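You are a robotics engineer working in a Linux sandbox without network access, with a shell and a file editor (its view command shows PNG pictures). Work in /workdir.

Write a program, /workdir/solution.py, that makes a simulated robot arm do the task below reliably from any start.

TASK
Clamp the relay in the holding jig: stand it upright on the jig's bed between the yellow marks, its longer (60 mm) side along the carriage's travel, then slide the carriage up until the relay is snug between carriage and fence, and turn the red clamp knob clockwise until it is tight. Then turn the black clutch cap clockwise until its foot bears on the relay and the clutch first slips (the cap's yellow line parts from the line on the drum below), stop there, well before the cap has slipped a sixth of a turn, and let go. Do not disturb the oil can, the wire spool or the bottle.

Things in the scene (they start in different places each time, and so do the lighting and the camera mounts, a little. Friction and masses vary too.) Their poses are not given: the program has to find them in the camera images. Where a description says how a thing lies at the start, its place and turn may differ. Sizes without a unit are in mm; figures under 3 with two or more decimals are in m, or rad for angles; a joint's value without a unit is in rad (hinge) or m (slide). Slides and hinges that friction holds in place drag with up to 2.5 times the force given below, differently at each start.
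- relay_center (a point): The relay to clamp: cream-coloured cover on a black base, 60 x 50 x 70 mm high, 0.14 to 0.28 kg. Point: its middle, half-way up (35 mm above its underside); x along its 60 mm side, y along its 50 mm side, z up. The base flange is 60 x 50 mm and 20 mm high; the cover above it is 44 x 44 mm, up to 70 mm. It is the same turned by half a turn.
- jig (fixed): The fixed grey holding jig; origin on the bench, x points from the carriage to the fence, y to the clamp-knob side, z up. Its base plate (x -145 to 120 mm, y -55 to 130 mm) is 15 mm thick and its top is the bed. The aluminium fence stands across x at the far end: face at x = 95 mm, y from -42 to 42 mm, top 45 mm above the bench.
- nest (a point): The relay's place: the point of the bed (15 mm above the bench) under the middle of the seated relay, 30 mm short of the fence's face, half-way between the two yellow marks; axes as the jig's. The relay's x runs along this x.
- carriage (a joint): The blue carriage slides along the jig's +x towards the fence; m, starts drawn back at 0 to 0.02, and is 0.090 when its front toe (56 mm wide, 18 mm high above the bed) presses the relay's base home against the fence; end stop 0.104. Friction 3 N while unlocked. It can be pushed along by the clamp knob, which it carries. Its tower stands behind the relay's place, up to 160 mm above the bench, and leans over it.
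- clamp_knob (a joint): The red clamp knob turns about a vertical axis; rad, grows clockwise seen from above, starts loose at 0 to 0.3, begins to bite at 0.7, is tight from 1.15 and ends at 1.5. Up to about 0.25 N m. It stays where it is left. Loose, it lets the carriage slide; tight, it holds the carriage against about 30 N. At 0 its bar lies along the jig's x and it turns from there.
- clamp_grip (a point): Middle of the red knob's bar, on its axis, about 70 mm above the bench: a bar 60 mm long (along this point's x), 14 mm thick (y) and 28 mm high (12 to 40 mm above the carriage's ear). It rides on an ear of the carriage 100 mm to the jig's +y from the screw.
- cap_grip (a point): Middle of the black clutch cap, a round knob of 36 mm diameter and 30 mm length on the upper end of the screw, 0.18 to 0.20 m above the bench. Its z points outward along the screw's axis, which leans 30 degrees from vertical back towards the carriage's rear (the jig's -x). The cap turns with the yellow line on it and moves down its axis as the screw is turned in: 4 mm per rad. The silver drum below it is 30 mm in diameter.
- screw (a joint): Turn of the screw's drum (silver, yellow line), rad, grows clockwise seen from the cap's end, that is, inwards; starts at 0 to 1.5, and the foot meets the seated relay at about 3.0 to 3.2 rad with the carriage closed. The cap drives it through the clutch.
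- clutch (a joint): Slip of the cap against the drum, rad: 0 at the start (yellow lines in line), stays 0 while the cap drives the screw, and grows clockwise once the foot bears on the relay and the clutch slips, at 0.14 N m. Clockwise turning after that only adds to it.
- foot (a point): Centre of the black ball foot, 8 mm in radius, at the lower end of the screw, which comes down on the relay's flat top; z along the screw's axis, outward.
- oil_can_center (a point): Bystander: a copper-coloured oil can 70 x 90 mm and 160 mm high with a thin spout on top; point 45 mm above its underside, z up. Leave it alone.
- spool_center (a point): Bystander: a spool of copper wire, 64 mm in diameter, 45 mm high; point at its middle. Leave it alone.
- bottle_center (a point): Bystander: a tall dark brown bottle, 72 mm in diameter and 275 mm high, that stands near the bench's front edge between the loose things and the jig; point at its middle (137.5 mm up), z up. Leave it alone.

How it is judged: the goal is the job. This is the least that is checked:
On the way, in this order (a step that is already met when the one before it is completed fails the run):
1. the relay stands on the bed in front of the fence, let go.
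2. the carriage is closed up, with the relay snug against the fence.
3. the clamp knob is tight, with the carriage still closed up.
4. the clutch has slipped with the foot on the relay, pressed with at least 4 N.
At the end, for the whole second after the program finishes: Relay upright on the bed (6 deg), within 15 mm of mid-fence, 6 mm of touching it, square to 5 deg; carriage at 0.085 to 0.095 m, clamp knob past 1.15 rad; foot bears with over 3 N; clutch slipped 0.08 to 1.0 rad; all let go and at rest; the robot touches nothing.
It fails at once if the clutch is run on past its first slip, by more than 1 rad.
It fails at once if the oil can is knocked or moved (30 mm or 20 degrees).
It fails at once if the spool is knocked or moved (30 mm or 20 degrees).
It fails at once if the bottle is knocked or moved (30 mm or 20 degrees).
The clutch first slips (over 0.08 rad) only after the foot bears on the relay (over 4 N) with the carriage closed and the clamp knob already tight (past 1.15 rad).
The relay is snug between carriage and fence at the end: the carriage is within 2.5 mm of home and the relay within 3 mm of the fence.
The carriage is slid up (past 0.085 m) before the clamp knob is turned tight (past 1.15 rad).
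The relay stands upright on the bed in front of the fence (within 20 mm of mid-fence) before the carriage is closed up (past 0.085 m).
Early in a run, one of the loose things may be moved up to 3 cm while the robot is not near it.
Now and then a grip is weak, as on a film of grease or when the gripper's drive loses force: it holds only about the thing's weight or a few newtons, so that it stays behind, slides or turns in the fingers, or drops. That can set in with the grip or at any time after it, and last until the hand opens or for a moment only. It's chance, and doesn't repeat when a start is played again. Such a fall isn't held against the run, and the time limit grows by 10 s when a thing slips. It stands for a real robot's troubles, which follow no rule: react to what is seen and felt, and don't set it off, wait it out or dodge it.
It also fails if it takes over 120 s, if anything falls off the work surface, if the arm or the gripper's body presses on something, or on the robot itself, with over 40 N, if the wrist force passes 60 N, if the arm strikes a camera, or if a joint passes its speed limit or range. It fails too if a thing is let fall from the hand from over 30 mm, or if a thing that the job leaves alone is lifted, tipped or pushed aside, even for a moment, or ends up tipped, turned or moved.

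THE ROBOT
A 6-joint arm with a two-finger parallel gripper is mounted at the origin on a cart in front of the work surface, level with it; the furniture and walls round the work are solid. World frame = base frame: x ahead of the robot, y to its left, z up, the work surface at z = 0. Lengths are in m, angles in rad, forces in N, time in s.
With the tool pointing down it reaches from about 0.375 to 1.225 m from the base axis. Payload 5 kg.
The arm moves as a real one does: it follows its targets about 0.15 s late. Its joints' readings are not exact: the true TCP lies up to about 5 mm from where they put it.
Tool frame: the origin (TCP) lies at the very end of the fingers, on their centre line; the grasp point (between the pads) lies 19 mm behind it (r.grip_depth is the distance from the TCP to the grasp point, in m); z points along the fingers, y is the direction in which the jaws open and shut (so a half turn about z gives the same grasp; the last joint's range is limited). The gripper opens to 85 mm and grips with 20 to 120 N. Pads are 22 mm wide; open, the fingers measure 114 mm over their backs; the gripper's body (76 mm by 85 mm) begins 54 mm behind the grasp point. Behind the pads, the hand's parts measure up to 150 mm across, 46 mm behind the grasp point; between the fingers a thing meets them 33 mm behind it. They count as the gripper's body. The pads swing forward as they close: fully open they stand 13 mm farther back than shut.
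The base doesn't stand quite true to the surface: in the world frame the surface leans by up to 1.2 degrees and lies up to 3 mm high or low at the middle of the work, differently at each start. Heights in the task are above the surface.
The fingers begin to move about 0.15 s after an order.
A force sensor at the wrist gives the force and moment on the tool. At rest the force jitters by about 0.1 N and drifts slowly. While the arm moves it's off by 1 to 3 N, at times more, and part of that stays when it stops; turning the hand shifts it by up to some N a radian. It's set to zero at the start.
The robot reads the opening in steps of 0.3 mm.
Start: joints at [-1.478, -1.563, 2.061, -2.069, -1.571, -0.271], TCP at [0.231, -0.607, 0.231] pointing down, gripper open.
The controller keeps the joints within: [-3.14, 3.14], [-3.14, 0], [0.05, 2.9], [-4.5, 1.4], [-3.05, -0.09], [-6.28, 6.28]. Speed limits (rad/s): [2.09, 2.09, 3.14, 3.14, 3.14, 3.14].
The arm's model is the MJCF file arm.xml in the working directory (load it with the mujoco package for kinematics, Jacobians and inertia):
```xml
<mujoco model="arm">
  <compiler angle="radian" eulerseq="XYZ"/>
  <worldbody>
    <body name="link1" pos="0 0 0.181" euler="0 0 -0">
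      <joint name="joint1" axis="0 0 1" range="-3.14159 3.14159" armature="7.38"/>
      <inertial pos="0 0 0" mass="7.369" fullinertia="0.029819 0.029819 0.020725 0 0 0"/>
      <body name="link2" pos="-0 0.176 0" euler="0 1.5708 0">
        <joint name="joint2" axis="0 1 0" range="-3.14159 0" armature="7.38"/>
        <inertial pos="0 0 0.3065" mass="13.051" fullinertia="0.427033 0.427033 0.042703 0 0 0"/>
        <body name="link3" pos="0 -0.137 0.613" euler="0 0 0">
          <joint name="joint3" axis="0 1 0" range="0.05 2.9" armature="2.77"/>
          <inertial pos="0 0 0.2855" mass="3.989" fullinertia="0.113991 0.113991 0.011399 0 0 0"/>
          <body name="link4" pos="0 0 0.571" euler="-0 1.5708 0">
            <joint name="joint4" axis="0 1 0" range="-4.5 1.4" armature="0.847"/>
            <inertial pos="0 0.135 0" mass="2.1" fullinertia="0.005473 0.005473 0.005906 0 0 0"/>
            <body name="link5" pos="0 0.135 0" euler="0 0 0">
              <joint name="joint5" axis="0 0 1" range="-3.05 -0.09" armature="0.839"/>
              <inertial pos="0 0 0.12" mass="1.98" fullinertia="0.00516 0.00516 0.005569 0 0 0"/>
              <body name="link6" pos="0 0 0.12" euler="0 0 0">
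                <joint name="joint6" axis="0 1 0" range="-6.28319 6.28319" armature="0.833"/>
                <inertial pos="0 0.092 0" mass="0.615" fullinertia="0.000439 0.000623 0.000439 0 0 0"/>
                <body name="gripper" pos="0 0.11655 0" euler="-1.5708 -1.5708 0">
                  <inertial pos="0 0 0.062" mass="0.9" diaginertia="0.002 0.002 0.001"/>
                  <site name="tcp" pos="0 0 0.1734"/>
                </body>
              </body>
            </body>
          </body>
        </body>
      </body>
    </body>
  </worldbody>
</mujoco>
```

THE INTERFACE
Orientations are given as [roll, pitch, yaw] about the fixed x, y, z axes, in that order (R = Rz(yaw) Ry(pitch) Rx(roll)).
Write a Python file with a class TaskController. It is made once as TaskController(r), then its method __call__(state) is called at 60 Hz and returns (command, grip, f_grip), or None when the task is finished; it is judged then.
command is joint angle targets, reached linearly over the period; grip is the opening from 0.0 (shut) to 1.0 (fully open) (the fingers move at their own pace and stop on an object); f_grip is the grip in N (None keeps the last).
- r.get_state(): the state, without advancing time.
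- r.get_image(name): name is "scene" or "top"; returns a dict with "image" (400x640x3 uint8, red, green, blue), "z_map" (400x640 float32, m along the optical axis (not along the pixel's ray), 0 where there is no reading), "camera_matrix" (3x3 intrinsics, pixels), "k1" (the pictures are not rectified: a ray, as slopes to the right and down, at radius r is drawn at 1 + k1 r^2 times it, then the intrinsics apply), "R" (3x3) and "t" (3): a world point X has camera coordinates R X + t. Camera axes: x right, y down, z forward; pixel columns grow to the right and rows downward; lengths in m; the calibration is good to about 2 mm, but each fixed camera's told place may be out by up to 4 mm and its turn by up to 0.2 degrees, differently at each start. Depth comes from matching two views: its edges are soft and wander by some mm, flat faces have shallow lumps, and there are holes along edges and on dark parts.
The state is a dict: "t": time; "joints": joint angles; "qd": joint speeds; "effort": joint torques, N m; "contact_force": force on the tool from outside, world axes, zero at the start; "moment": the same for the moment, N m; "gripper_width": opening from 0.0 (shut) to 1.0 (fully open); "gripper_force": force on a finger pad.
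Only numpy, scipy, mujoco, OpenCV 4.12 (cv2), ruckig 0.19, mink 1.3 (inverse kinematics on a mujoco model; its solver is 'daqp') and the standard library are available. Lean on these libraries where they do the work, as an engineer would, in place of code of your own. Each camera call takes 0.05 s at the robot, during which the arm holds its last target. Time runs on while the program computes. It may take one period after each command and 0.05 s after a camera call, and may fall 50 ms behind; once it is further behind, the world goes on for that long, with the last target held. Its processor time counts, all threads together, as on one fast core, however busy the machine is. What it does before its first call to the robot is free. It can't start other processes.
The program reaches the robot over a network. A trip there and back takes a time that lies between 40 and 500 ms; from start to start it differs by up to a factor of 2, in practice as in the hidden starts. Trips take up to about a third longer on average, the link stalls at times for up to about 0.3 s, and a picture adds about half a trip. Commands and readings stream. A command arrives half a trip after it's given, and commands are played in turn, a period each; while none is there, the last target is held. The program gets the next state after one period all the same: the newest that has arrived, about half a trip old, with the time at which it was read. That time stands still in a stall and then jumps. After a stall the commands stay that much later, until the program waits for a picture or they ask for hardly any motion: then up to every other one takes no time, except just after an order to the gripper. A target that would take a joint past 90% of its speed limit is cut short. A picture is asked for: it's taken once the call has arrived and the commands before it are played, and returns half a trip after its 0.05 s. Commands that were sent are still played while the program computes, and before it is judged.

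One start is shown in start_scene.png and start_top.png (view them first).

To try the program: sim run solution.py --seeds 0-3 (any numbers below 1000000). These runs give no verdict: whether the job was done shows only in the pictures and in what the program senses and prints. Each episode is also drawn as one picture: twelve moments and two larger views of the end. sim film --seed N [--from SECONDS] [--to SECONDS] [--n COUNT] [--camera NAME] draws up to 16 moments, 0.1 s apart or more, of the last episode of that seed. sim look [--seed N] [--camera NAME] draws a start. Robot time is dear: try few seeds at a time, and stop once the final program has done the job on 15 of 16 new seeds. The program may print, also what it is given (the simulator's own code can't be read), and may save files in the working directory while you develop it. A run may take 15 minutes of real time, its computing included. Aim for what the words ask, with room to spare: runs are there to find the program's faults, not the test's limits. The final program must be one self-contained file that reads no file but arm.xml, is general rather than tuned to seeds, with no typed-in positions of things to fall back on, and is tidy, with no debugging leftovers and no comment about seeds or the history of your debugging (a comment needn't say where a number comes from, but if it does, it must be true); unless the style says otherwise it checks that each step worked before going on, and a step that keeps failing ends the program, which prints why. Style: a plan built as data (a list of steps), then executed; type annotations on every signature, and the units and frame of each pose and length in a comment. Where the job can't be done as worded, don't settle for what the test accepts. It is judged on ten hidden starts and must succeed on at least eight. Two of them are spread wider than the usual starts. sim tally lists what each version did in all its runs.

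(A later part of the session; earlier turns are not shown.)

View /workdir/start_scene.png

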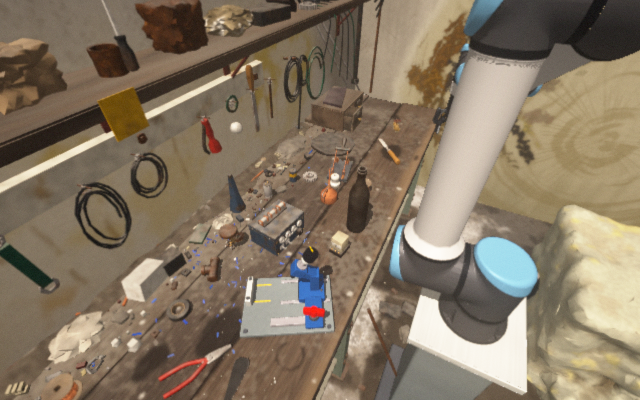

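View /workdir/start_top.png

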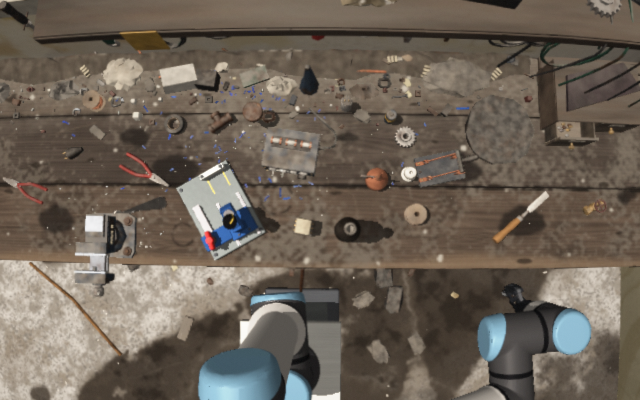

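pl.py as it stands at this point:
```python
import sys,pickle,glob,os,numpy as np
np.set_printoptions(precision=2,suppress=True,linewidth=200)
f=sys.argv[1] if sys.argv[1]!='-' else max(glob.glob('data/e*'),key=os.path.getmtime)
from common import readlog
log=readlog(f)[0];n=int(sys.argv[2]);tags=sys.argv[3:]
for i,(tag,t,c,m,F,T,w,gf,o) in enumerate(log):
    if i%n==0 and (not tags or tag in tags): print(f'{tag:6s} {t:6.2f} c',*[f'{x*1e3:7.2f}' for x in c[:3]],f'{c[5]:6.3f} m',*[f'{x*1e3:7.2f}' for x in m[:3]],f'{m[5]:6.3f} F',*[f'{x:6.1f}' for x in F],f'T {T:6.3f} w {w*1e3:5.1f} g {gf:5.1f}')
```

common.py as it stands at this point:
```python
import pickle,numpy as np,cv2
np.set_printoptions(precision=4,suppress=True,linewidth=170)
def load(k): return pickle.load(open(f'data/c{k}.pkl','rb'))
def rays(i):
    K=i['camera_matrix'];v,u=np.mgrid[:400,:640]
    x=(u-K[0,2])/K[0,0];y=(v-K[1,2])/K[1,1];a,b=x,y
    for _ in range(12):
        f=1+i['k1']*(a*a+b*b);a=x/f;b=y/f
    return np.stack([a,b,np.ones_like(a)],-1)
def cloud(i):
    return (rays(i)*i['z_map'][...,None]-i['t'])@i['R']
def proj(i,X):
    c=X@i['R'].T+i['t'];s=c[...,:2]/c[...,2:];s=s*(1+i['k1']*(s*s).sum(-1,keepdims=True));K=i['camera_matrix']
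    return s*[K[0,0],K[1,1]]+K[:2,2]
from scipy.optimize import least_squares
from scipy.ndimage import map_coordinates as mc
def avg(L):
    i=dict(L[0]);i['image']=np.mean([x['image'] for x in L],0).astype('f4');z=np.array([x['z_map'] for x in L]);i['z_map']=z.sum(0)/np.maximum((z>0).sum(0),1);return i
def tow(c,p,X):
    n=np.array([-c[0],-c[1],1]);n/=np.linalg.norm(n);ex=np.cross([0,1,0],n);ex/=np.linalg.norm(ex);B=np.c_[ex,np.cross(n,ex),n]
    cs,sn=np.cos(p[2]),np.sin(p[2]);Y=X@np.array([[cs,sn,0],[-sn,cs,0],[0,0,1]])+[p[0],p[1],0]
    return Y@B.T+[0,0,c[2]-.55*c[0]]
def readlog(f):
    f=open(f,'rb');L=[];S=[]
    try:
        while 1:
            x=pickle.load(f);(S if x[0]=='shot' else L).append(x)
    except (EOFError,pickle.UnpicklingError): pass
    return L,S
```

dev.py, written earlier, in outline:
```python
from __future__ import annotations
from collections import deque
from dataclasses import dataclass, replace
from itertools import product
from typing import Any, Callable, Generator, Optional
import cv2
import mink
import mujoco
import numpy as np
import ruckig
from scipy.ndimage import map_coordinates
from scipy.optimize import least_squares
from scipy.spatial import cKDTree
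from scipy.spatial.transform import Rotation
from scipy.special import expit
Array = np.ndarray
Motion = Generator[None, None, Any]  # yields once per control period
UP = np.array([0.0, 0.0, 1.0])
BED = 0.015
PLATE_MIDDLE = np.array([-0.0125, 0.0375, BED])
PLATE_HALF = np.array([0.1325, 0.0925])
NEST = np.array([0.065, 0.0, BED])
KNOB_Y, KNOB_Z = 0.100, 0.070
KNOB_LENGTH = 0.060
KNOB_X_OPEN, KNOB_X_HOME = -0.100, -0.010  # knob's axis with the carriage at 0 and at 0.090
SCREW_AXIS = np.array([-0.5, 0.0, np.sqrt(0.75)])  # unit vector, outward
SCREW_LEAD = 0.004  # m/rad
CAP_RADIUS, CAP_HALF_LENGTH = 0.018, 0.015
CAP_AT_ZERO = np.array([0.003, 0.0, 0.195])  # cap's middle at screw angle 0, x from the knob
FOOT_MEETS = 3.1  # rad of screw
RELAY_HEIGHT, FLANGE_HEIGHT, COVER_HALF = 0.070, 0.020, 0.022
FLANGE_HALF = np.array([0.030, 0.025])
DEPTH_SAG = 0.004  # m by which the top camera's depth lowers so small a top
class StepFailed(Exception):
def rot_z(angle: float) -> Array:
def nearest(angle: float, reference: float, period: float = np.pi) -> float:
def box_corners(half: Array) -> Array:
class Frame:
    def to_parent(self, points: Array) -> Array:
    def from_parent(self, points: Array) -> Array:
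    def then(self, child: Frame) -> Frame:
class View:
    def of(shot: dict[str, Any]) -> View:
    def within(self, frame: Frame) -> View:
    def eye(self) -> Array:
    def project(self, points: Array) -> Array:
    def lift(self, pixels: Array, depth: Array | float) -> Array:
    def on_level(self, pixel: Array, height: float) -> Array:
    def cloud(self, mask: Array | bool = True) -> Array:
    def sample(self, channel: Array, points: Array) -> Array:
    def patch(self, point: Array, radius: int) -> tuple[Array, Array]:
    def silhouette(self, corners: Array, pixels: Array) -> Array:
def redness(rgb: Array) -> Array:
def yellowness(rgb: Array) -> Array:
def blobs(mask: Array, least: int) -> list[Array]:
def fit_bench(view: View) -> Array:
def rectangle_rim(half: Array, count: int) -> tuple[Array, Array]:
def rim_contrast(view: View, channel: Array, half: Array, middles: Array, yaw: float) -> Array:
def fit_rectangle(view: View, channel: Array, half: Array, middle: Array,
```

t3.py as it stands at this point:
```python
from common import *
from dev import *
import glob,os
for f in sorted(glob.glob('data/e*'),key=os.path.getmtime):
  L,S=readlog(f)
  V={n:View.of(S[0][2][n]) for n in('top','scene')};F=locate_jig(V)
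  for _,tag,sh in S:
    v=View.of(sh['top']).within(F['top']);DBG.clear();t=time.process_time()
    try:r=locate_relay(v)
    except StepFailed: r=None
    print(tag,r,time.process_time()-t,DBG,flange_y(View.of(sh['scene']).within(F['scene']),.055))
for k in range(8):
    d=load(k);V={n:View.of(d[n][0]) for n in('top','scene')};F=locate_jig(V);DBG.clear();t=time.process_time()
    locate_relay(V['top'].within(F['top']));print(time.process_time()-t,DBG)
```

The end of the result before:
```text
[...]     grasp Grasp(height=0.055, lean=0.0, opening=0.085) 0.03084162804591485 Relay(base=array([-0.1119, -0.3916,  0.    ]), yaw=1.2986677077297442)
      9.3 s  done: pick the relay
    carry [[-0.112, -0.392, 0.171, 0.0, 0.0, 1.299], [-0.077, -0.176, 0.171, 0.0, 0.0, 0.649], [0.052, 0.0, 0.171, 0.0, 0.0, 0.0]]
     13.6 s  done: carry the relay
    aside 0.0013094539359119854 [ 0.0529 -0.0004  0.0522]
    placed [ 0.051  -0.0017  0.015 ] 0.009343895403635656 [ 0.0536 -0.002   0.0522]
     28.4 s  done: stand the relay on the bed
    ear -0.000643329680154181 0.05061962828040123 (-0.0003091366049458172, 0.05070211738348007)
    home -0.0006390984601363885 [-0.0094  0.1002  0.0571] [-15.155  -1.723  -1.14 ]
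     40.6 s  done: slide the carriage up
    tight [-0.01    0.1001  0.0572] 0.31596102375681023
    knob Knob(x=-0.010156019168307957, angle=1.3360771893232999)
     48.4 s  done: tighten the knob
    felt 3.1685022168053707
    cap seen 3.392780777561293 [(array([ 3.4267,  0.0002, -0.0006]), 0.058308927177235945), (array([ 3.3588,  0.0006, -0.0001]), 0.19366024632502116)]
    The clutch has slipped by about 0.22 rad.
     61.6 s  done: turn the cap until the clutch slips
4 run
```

```bash
cd /workdir; python pl.py data/e67358171.pkl 15 pick carry stand | head -90 | cut -c1-135; cat > t3.py <<'E'
from common import *
from dev import *
import glob,os
ims=[]
for f in sorted(glob.glob('data/e*'),key=os.path.getmtime)+['old/e611611606.pkl']:
  L,S=readlog(f)
  V={x[1][1]:View.of(x[2]) for x in S[:2]};F=locate_jig(V)
  for _,tag,sh in S:
    if tag==('stand','scene'):
      v=View.of(sh).within(F['scene']);ys=np.arange(.01,.042,.002)
      grid=np.stack(np.meshgrid(.052+np.linspace(-.015,.015,15),ys,BED),-1)[:,:,0]
      print(f,flange_y(v,.052));print(np.array([v.sample(v.rgb[...,c],grid).mean(1) for c in range(3)]).astype(int))
      u,w=v.project(np.array([.05,.0,.04])).astype(int);ims.append(cv2.resize(sh['image'][w-25:w+25,u-25:u+25],(500,500),interpolation=cv2.INTER_CUBIC))
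ims+=[ims[0]]*8
cv2.imwrite('a.png',np.vstack([np.hstack(ims[:4]),np.hstack(ims[4:8])])[...,::-1])
E
python t3.py; ls -t pics | head -4
```

View /workdir/a.png

```text
pick     4.47 c -423.92 -373.34  120.00 -1.237 m -423.94 -373.36  120.01 -1.237 F   -0.4   -0.3    0.0 T  0.004 w  85.1 g   0.0
pick     4.67 c -405.13 -373.34  120.00 -1.237 m -423.92 -373.34  119.99 -1.237 F   -0.3   -0.2    0.1 T  0.007 w  85.1 g   0.0
pick     4.97 c -318.17 -373.35  120.00 -1.238 m -423.92 -373.32  120.00 -1.237 F   -0.4   -0.2    0.2 T  0.009 w  85.1 g   0.0
pick     5.17 c -274.24 -373.35  120.00 -1.238 m -418.80 -373.39  120.01 -1.237 F   -1.3   -0.2    0.3 T  0.009 w  85.1 g   0.0
pick     5.46 c -273.94 -373.35  111.76 -1.238 m -345.53 -374.09  120.19 -1.238 F   -0.8    0.3   -0.8 T  0.009 w  85.1 g   0.0
pick     5.72 c -273.94 -373.35  104.30 -1.238 m -281.01 -373.55  120.14 -1.237 F    1.4   -0.2   -0.1 T  0.003 w  85.1 g   0.0
pick     5.97 c -273.94 -373.35   76.34 -1.238 m -274.01 -373.51  114.24 -1.238 F   -0.3   -0.1    0.8 T  0.005 w  85.1 g   0.0
pick     6.22 c -273.94 -373.35   46.39 -1.238 m -273.93 -373.39  104.96 -1.238 F   -0.3   -0.2    0.4 T  0.001 w  85.1 g   0.0
pick     6.46 c -273.94 -373.35   36.30 -1.238 m -273.87 -373.47   83.05 -1.238 F   -0.0   -0.1    0.0 T  0.005 w  85.1 g   0.0
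pick     6.65 c -273.94 -373.35   36.30 -1.238 m -273.91 -373.46   60.25 -1.238 F    0.2   -0.1    0.1 T  0.000 w  85.1 g   0.0
pick     6.97 c -273.94 -373.35   36.30 -1.238 m -273.99 -373.20   36.99 -1.238 F   -0.1   -0.0   -0.8 T  0.005 w  85.1 g   0.0
pick     7.23 c -273.94 -373.35   36.30 -1.238 m -273.95 -373.43   36.35 -1.238 F   -0.9   -0.5    0.8 T  0.020 w  50.1 g   0.4
pick     7.47 c -273.94 -373.35   52.00 -1.238 m -273.83 -373.71   36.64 -1.238 F   -0.6    1.7    8.2 T -0.024 w  44.1 g  49.1
pick     7.73 c -273.94 -373.35   84.80 -1.238 m -273.84 -373.71   36.69 -1.238 F   -0.5    1.5    7.6 T -0.026 w  44.1 g  49.5
pick     7.97 c -273.94 -373.35   86.30 -1.238 m -274.09 -372.98   46.54 -1.238 F    0.1   -0.2   -3.8 T  0.006 w  44.1 g  50.8
pick     8.22 c -273.94 -373.35   86.30 -1.238 m -273.85 -373.55   79.63 -1.238 F   -0.0   -0.4   -1.4 T  0.005 w  44.1 g  50.9
carry    8.47 c -273.94 -373.35   86.31 -1.238 m -273.94 -373.26   86.01 -1.238 F   -0.0   -0.2   -2.3 T -0.004 w  44.1 g  50.9
carry    8.91 c -273.94 -373.35  117.92 -1.238 m -273.98 -373.20   86.15 -1.238 F   -0.1   -0.2   -2.5 T -0.004 w  44.1 g  50.9
carry    9.16 c -273.94 -373.35  191.33 -1.238 m -274.00 -373.14   86.31 -1.238 F   -0.0   -0.2   -2.6 T -0.002 w  44.1 g  50.9
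carry    9.28 c -273.94 -373.35  216.30 -1.238 m -274.10 -372.86   91.78 -1.238 F   -0.2   -0.1   -3.9 T  0.000 w  44.1 g  50.8
carry    9.67 c -256.12 -352.94  216.30 -1.170 m -273.69 -374.05  173.21 -1.238 F   -0.1   -0.7    0.7 T -0.001 w  44.1 g  50.8
carry    9.88 c -207.36 -297.09  216.30 -0.985 m -273.84 -373.58  206.02 -1.238 F   -0.4   -0.3   -0.8 T  0.004 w  44.1 g  50.9
carry   10.11 c -158.05 -240.60  216.30 -0.798 m -271.03 -370.10  215.89 -1.227 F   -1.2   -1.4   -1.9 T  0.000 w  44.1 g  50.9
carry   10.41 c -108.73 -184.12  216.30 -0.610 m -226.40 -319.34  216.12 -1.058 F   -1.0   -0.1   -2.1 T  0.006 w  44.1 g  50.8
carry   10.65 c  -59.42 -127.63  216.30 -0.423 m -178.96 -265.05  216.14 -0.878 F   -0.3   -0.0   -2.4 T  0.013 w  44.1 g  50.8
carry   10.90 c  -10.11  -71.14  216.30 -0.236 m -129.67 -208.69  216.22 -0.691 F   -0.8   -1.0   -2.3 T  0.046 w  44.1 g  51.1
carry   11.16 c   37.98  -16.06  216.30 -0.053 m  -78.81 -150.35  216.16 -0.497 F    0.3   -0.4   -2.1 T  0.025 w  44.1 g  51.0
carry   11.40 c   52.00   -0.00  216.29 -0.000 m  -31.18  -95.77  216.20 -0.316 F   -0.6   -0.5   -2.4 T  0.036 w  44.1 g  50.8
carry   11.65 c   52.00   -0.00  184.68 -0.000 m   18.00  -39.45  216.23 -0.130 F   -0.1   -0.5   -1.9 T  0.037 w  44.1 g  50.8
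carry   11.89 c   52.00   -0.00  110.42 -0.000 m   48.79   -3.58  216.16 -0.012 F    0.2    0.2   -1.9 T  0.040 w  44.1 g  50.8
carry   12.15 c   52.00   -0.00   77.32 -0.000 m   52.35   -0.20  199.43 -0.000 F   -0.1   -0.6    0.2 T  0.040 w  44.1 g  50.9
carry   12.37 c   52.00    0.00   77.30  0.000 m   52.41   -0.15  141.88  0.000 F   -0.5   -0.3   -1.7 T  0.040 w  44.1 g  50.9
carry   12.64 c   52.00    0.00   77.30  0.000 m   51.49    0.19   82.26 -0.000 F   -0.8   -0.8   -4.2 T  0.039 w  44.1 g  51.0
stand   12.89 c   52.00    0.00   77.30  0.000 m   51.80    0.07   77.19 -0.000 F   -0.7   -0.6   -2.1 T  0.039 w  44.1 g  51.0
stand   13.16 c   52.00    0.00   75.33  0.000 m   51.85    0.05   77.13 -0.000 F   -0.0    0.0    0.0 T  0.004 w  44.1 g  51.0
stand   13.42 c   52.00    0.00   75.31  0.000 m   51.86    0.09   77.14 -0.000 F   -0.0    0.0    0.0 T  0.002 w  44.1 g  51.0
stand   13.62 c   52.00    0.00   74.46  0.000 m   51.87    0.06   76.26  0.000 F   -0.1    0.1    0.1 T  0.003 w  44.1 g  51.0
stand   13.90 c   52.00    0.00   73.36  0.000 m   51.86    0.07   75.16  0.000 F    0.0   -0.0   -0.1 T  0.001 w  44.1 g  51.0
stand   14.14 c   52.00    0.00   72.65  0.000 m   51.84    0.07   74.45 -0.000 F   -0.1   -0.0   -0.1 T  0.006 w  44.1 g  51.0
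stand   14.41 c   52.00    0.00   71.47  0.000 m   51.84    0.09   73.27 -0.000 F    0.0   -0.1   -0.2 T  0.002 w  44.1 g  51.0
stand   14.65 c   52.00    0.00   70.88  0.000 m   51.86    0.06   72.68 -0.000 F    0.0   -0.0   -0.1 T  0.002 w  44.1 g  51.0
stand   14.92 c   52.00    0.00   69.69  0.000 m   51.84    0.07   71.43  0.000 F   -0.1   -0.1   -0.0 T  0.007 w  44.1 g  51.0
stand   15.15 c   52.00    0.00   68.94  0.000 m   51.85    0.08   70.74  0.000 F   -0.2    0.0    0.1 T  0.007 w  44.1 g  51.0
stand   15.33 c   52.00    0.00   68.26  0.000 m   51.87    0.06   70.06 -0.000 F   -0.3    0.1    0.1 T  0.007 w  44.1 g  51.0
stand   15.66 c   52.00    0.00   67.26  0.000 m   51.85    0.06   69.06  0.000 F   -0.1   -0.0   -0.1 T  0.002 w  44.1 g  51.0
stand   15.88 c   52.00    0.00   66.53  0.000 m   51.85    0.06   68.33 -0.000 F   -0.1   -0.1   -0.0 T  0.004 w  44.1 g  51.0
stand   16.16 c   52.00    0.00   65.33  0.000 m   51.85    0.06   67.13 -0.000 F   -0.1    0.0    0.0 T  0.005 w  44.1 g  51.0
stand   16.42 c   52.00    0.00   64.56  0.000 m   51.85    0.08   66.36  0.000 F   -0.1   -0.1   -0.0 T  0.006 w  44.1 g  51.0
stand   16.65 c   52.00    0.00   63.58  0.000 m   51.86    0.06   65.38 -0.000 F    0.1   -0.1   -0.1 T  0.001 w  44.1 g  51.0
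stand   16.92 c   52.00    0.00   62.65  0.000 m   51.85    0.07   64.45  0.000 F   -0.1   -0.1    0.1 T  0.008 w  44.1 g  51.0
stand   17.16 c   52.00    0.00   61.78  0.000 m   51.84    0.08   63.58 -0.000 F   -0.0   -0.2    0.2 T  0.008 w  44.1 g  51.0
stand   17.42 c   52.00    0.00   60.84  0.000 m   51.84    0.07   62.64 -0.000 F   -0.1   -0.0    0.1 T  0.003 w  44.1 g  51.0
stand   17.63 c   52.00    0.00   60.00  0.000 m   51.83    0.06   61.80 -0.000 F   -0.1   -0.1   -0.1 T  0.003 w  44.1 g  51.0
stand   17.88 c   52.00    0.00   59.25  0.000 m   51.86    0.06   61.05 -0.000 F   -0.1   -0.1   -0.2 T  0.005 w  44.1 g  51.0
stand   18.15 c   52.00    0.00   58.18  0.000 m   51.85    0.07   59.98 -0.000 F   -0.0   -0.2   -0.2 T  0.007 w  44.1 g  51.0
stand   18.33 c   52.00    0.00   57.61  0.000 m   51.83    0.07   59.41 -0.000 F   -0.1   -0.0   -0.1 T  0.006 w  44.1 g  51.0
stand   18.66 c   52.00    0.00   56.34  0.000 m   51.85    0.07   58.14 -0.000 F   -0.0   -0.1   -0.1 T  0.005 w  44.1 g  51.0
stand   18.91 c   52.00    0.00   55.63  0.000 m   51.84    0.06   57.43 -0.000 F   -0.1   -0.0    0.0 T  0.006 w  44.1 g  51.0
stand   19.12 c   52.00    0.00   54.61  0.000 m   51.83    0.08   56.41  0.000 F   -0.1   -0.1   -0.1 T  0.006 w  44.1 g  51.0
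stand   19.42 c   52.00    0.00   53.79  0.000 m   51.84    0.08   55.59 -0.000 F   -0.0   -0.0    0.1 T  0.002 w  44.1 g  51.0
stand   19.64 c   52.00    0.00   52.96  0.000 m   51.87    0.06   54.76  0.000 F    0.1   -0.1    0.1 T  0.002 w  44.1 g  51.0
stand   19.83 c   52.00    0.00   52.34  0.000 m   52.03    0.03   54.14  0.000 F    0.6    0.4    3.1 T -0.025 w  44.1 g  51.4
stand   20.14 c   51.94    0.12   53.16  0.000 m   52.40   -0.07   53.62  0.000 F    0.9    1.6    8.7 T -0.075 w  44.1 g  52.0
stand   20.40 c   52.32    0.02   52.77  0.000 m   52.81   -0.19   53.17  0.000 F    1.7    2.6   14.6 T -0.113 w  44.1 g  52.6
stand   21.27 c   52.37    0.01   54.33  0.000 m   52.82   -0.16   53.26  0.000 F   -0.5    0.9   11.5 T -0.061 w  44.1 g  52.2
stand   21.49 c   52.37   -1.51   54.75  0.000 m   52.81   -0.18   53.26  0.000 F   -0.5    0.8   11.6 T -0.062 w  44.1 g  52.2
stand   21.73 c   52.37   -1.51   54.75  0.000 m   52.56   -0.13   53.58 -0.000 F   -1.3   -0.1    8.4 T -0.022 w  44.1 g  51.6
stand   22.02 c   52.37   -1.51   52.95  0.000 m   52.22   -1.10   54.57 -0.000 F    0.0   -0.2   -0.1 T  0.000 w  44.1 g  50.9
stand   22.24 c   52.37   -1.51   52.77  0.000 m   52.23   -1.44   54.60 -0.000 F    0.1   -0.1   -0.2 T  0.002 w  44.1 g  50.9
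stand   22.49 c   52.37   -1.51   52.04  0.000 m   52.55   -1.55   53.84 -0.000 F    0.9    0.8    5.1 T -0.033 w  44.1 g  51.8
stand   22.77 c   52.53   -1.44   52.95  0.000 m   52.99   -1.64   53.39  0.000 F    1.1    2.5   11.8 T -0.103 w  44.1 g  52.2
stand   23.02 c   52.76   -1.50   52.65  0.000 m   53.24   -1.71   53.05  0.000 F    1.6    3.1   15.4 T -0.126 w  44.1 g  52.7
stand   23.27 c   52.78   -1.50   52.62  0.000 m   53.00   -1.64   53.43  0.000 F   -0.0    1.0   10.6 T -0.061 w  44.1 g  52.0
stand   23.50 c   52.78   -1.50   52.62  0.000 m   53.17   -1.65   53.26  0.000 F   -0.1    1.4   11.3 T -0.081 w  44.1 g  52.2
stand   23.77 c   52.78   -1.50   52.62  0.000 m   52.80   -1.49   52.64  0.000 F   -0.2   -0.1    2.1 T  0.009 w  66.6 g   0.0
stand   24.02 c   52.78   -1.50   73.98  0.000 m   52.77   -1.50   52.61 -0.000 F   -0.1   -0.2    2.2 T  0.010 w  72.0 g   0.0
stand   24.26 c   52.78   -1.50  109.71  0.000 m   52.80   -1.52   52.65 -0.000 F   -0.2   -0.2    2.2 T  0.010 w  72.0 g   0.0
stand   24.51 c   52.72   -1.38  121.92  0.000 m   52.51   -1.44   62.85 -0.000 F   -0.1    0.0    1.0 T  0.003 w  72.0 g   0.0
stand   24.77 c   52.27   -0.52  201.61  0.000 m   53.25   -1.67  104.21  0.000 F    0.3   -0.0    2.8 T  0.002 w  72.0 g   0.0
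stand   25.02 c   52.00   -0.01  249.44  0.000 m   52.42   -1.30  118.35 -0.000 F   -0.0   -0.1    0.8 T  0.005 w  72.0 g   0.0
stand   25.26 c   46.50    3.73  250.00  0.049 m   52.68   -0.89  181.02 -0.000 F    0.2   -0.7    1.3 T  0.003 w  72.0 g   0.0
stand   25.52 c    7.07   30.48  250.00  0.402 m   52.68   -0.31  244.06  0.000 F    0.3    0.1    3.9 T  0.007 w  72.0 g   0.0
stand   25.75 c  -43.22   64.61  250.00  0.852 m   50.89    0.79  249.88  0.011 F    0.7   -0.3    2.3 T -0.001 w  72.0 g   0.0
stand   26.02 c  -86.48   93.95  250.00  1.239 m   22.10   20.31  250.07  0.269 F    0.5   -0.8    2.3 T  0.002 w  72.0 g   0.0
stand   26.28 c  -95.39  100.00  250.00  1.319 m  -28.31   54.60  250.24  0.719 F   -0.0   -0.0    2.5 T  0.016 w  72.0 g   0.0
stand   26.49 c  -95.39  100.00  250.00  1.319 m  -68.76   82.08  250.24  1.080 F    0.5   -0.5    1.0 T  0.021 w  72.0 g   0.0
stand   26.76 c  -95.39  100.00  250.00  1.319 m  -93.82   99.00  250.08  1.303 F   -0.4   -0.4    2.0 T  0.020 w  72.0 g   0.0
pick    30.80 c  -48.89  126.69  135.00  0.126 m  -48.87  126.68  135.01  0.126 F    0.1   -0.1    2.2 T  0.004 w  85.1 g   0.0
pick    31.04 c  -39.50  110.41  135.00  0.125 m  -48.90  126.69  134.98  0.126 F    0.1   -0.2    2.3 T  0.001 w  85.1 g   0.0
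pick    31.28 c    3.97   35.09  135.00  0.125 m  -48.88  126.67  135.00  0.126 F    0.1   -0.1    2.3 T  0.003 w  85.1 g   0.0
data/e41980672.pkl 0.001163574108201875
[[ 56  47  37  31  29  32  44  64  88 100  98  90  85  85  83  81]
 [ 51  42  33  27  24  27  38  57  76  86  87  84  83  84  83  82]
 [ 47  38  30  24  22  25  33  42  43  46  57  68  78  84  85  84]]
data/e275745670.pkl 0.0013094539359119854
[[106  89  72  59  53  56  78 116 169 191 187 176 165 165 165 167]
 [ 95  80  63  51  47  50  70 103 146 167 171 168 164 166 168 170]
 [ 87  74  61  50  46  48  60  75  78  96 125 147 164 172 176 178]]
data/e152665902.pkl 0.0034052139757588425
[[ 88  86  84  75  64  55  54  67 100 137 153 160 163 169 175 176]
 [ 81  78  75  66  56  47  45  56  84 119 140 154 162 170 178 178]
 [ 74  72  70  62  53  46  42  43  51  71 107 139 159 173 181 181]]
data/e67358171.pkl 0.0015193659142961058
[[ 90  80  72  65  64  67  83 107 146 155 147 131 114 111 110 111]
 [ 82  73  65  59  59  61  74  93 121 129 125 116 106 105 104 105]
 [ 76  70  64  59  59  61  68  69  60  64  77  89 101 105 108 109]]
data/e67358171.pkl 0.0014869775220466112
[[ 79  67  52  37  32  31  51  84 136 153 147 131 114 111 109 110]
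 [ 70  58  45  31  27  27  43  68 110 126 124 116 106 105 104 105]
 [ 59  50  39  27  24  23  30  36  39  52  74  88 101 105 108 109]]
old/e611611606.pkl 0.0031128089180665897
[[ 87  98 107 101  82  64  58  81 135 193 210 209 203 199 197 196]
 [ 80  89  96  89  71  53  47  67 116 174 200 208 209 208 206 206]
 [ 71  80  88  81  64  47  37  38  54  90 145 183 200 207 207 207]]
old/e611611606.pkl 0.003306888162745398
[[ 96 109 118 109  87  66  59  80 131 190 209 209 203 198 197 196]
 [ 88  99 107  97  75  55  47  65 112 171 199 208 209 208 206 206]
 [ 77  88  96  88  68  49  37  37  53  90 144 183 200 206 207 207]]
film_19_6.png
film_19_5.png
film_19_4.png
film_19_3.png
```

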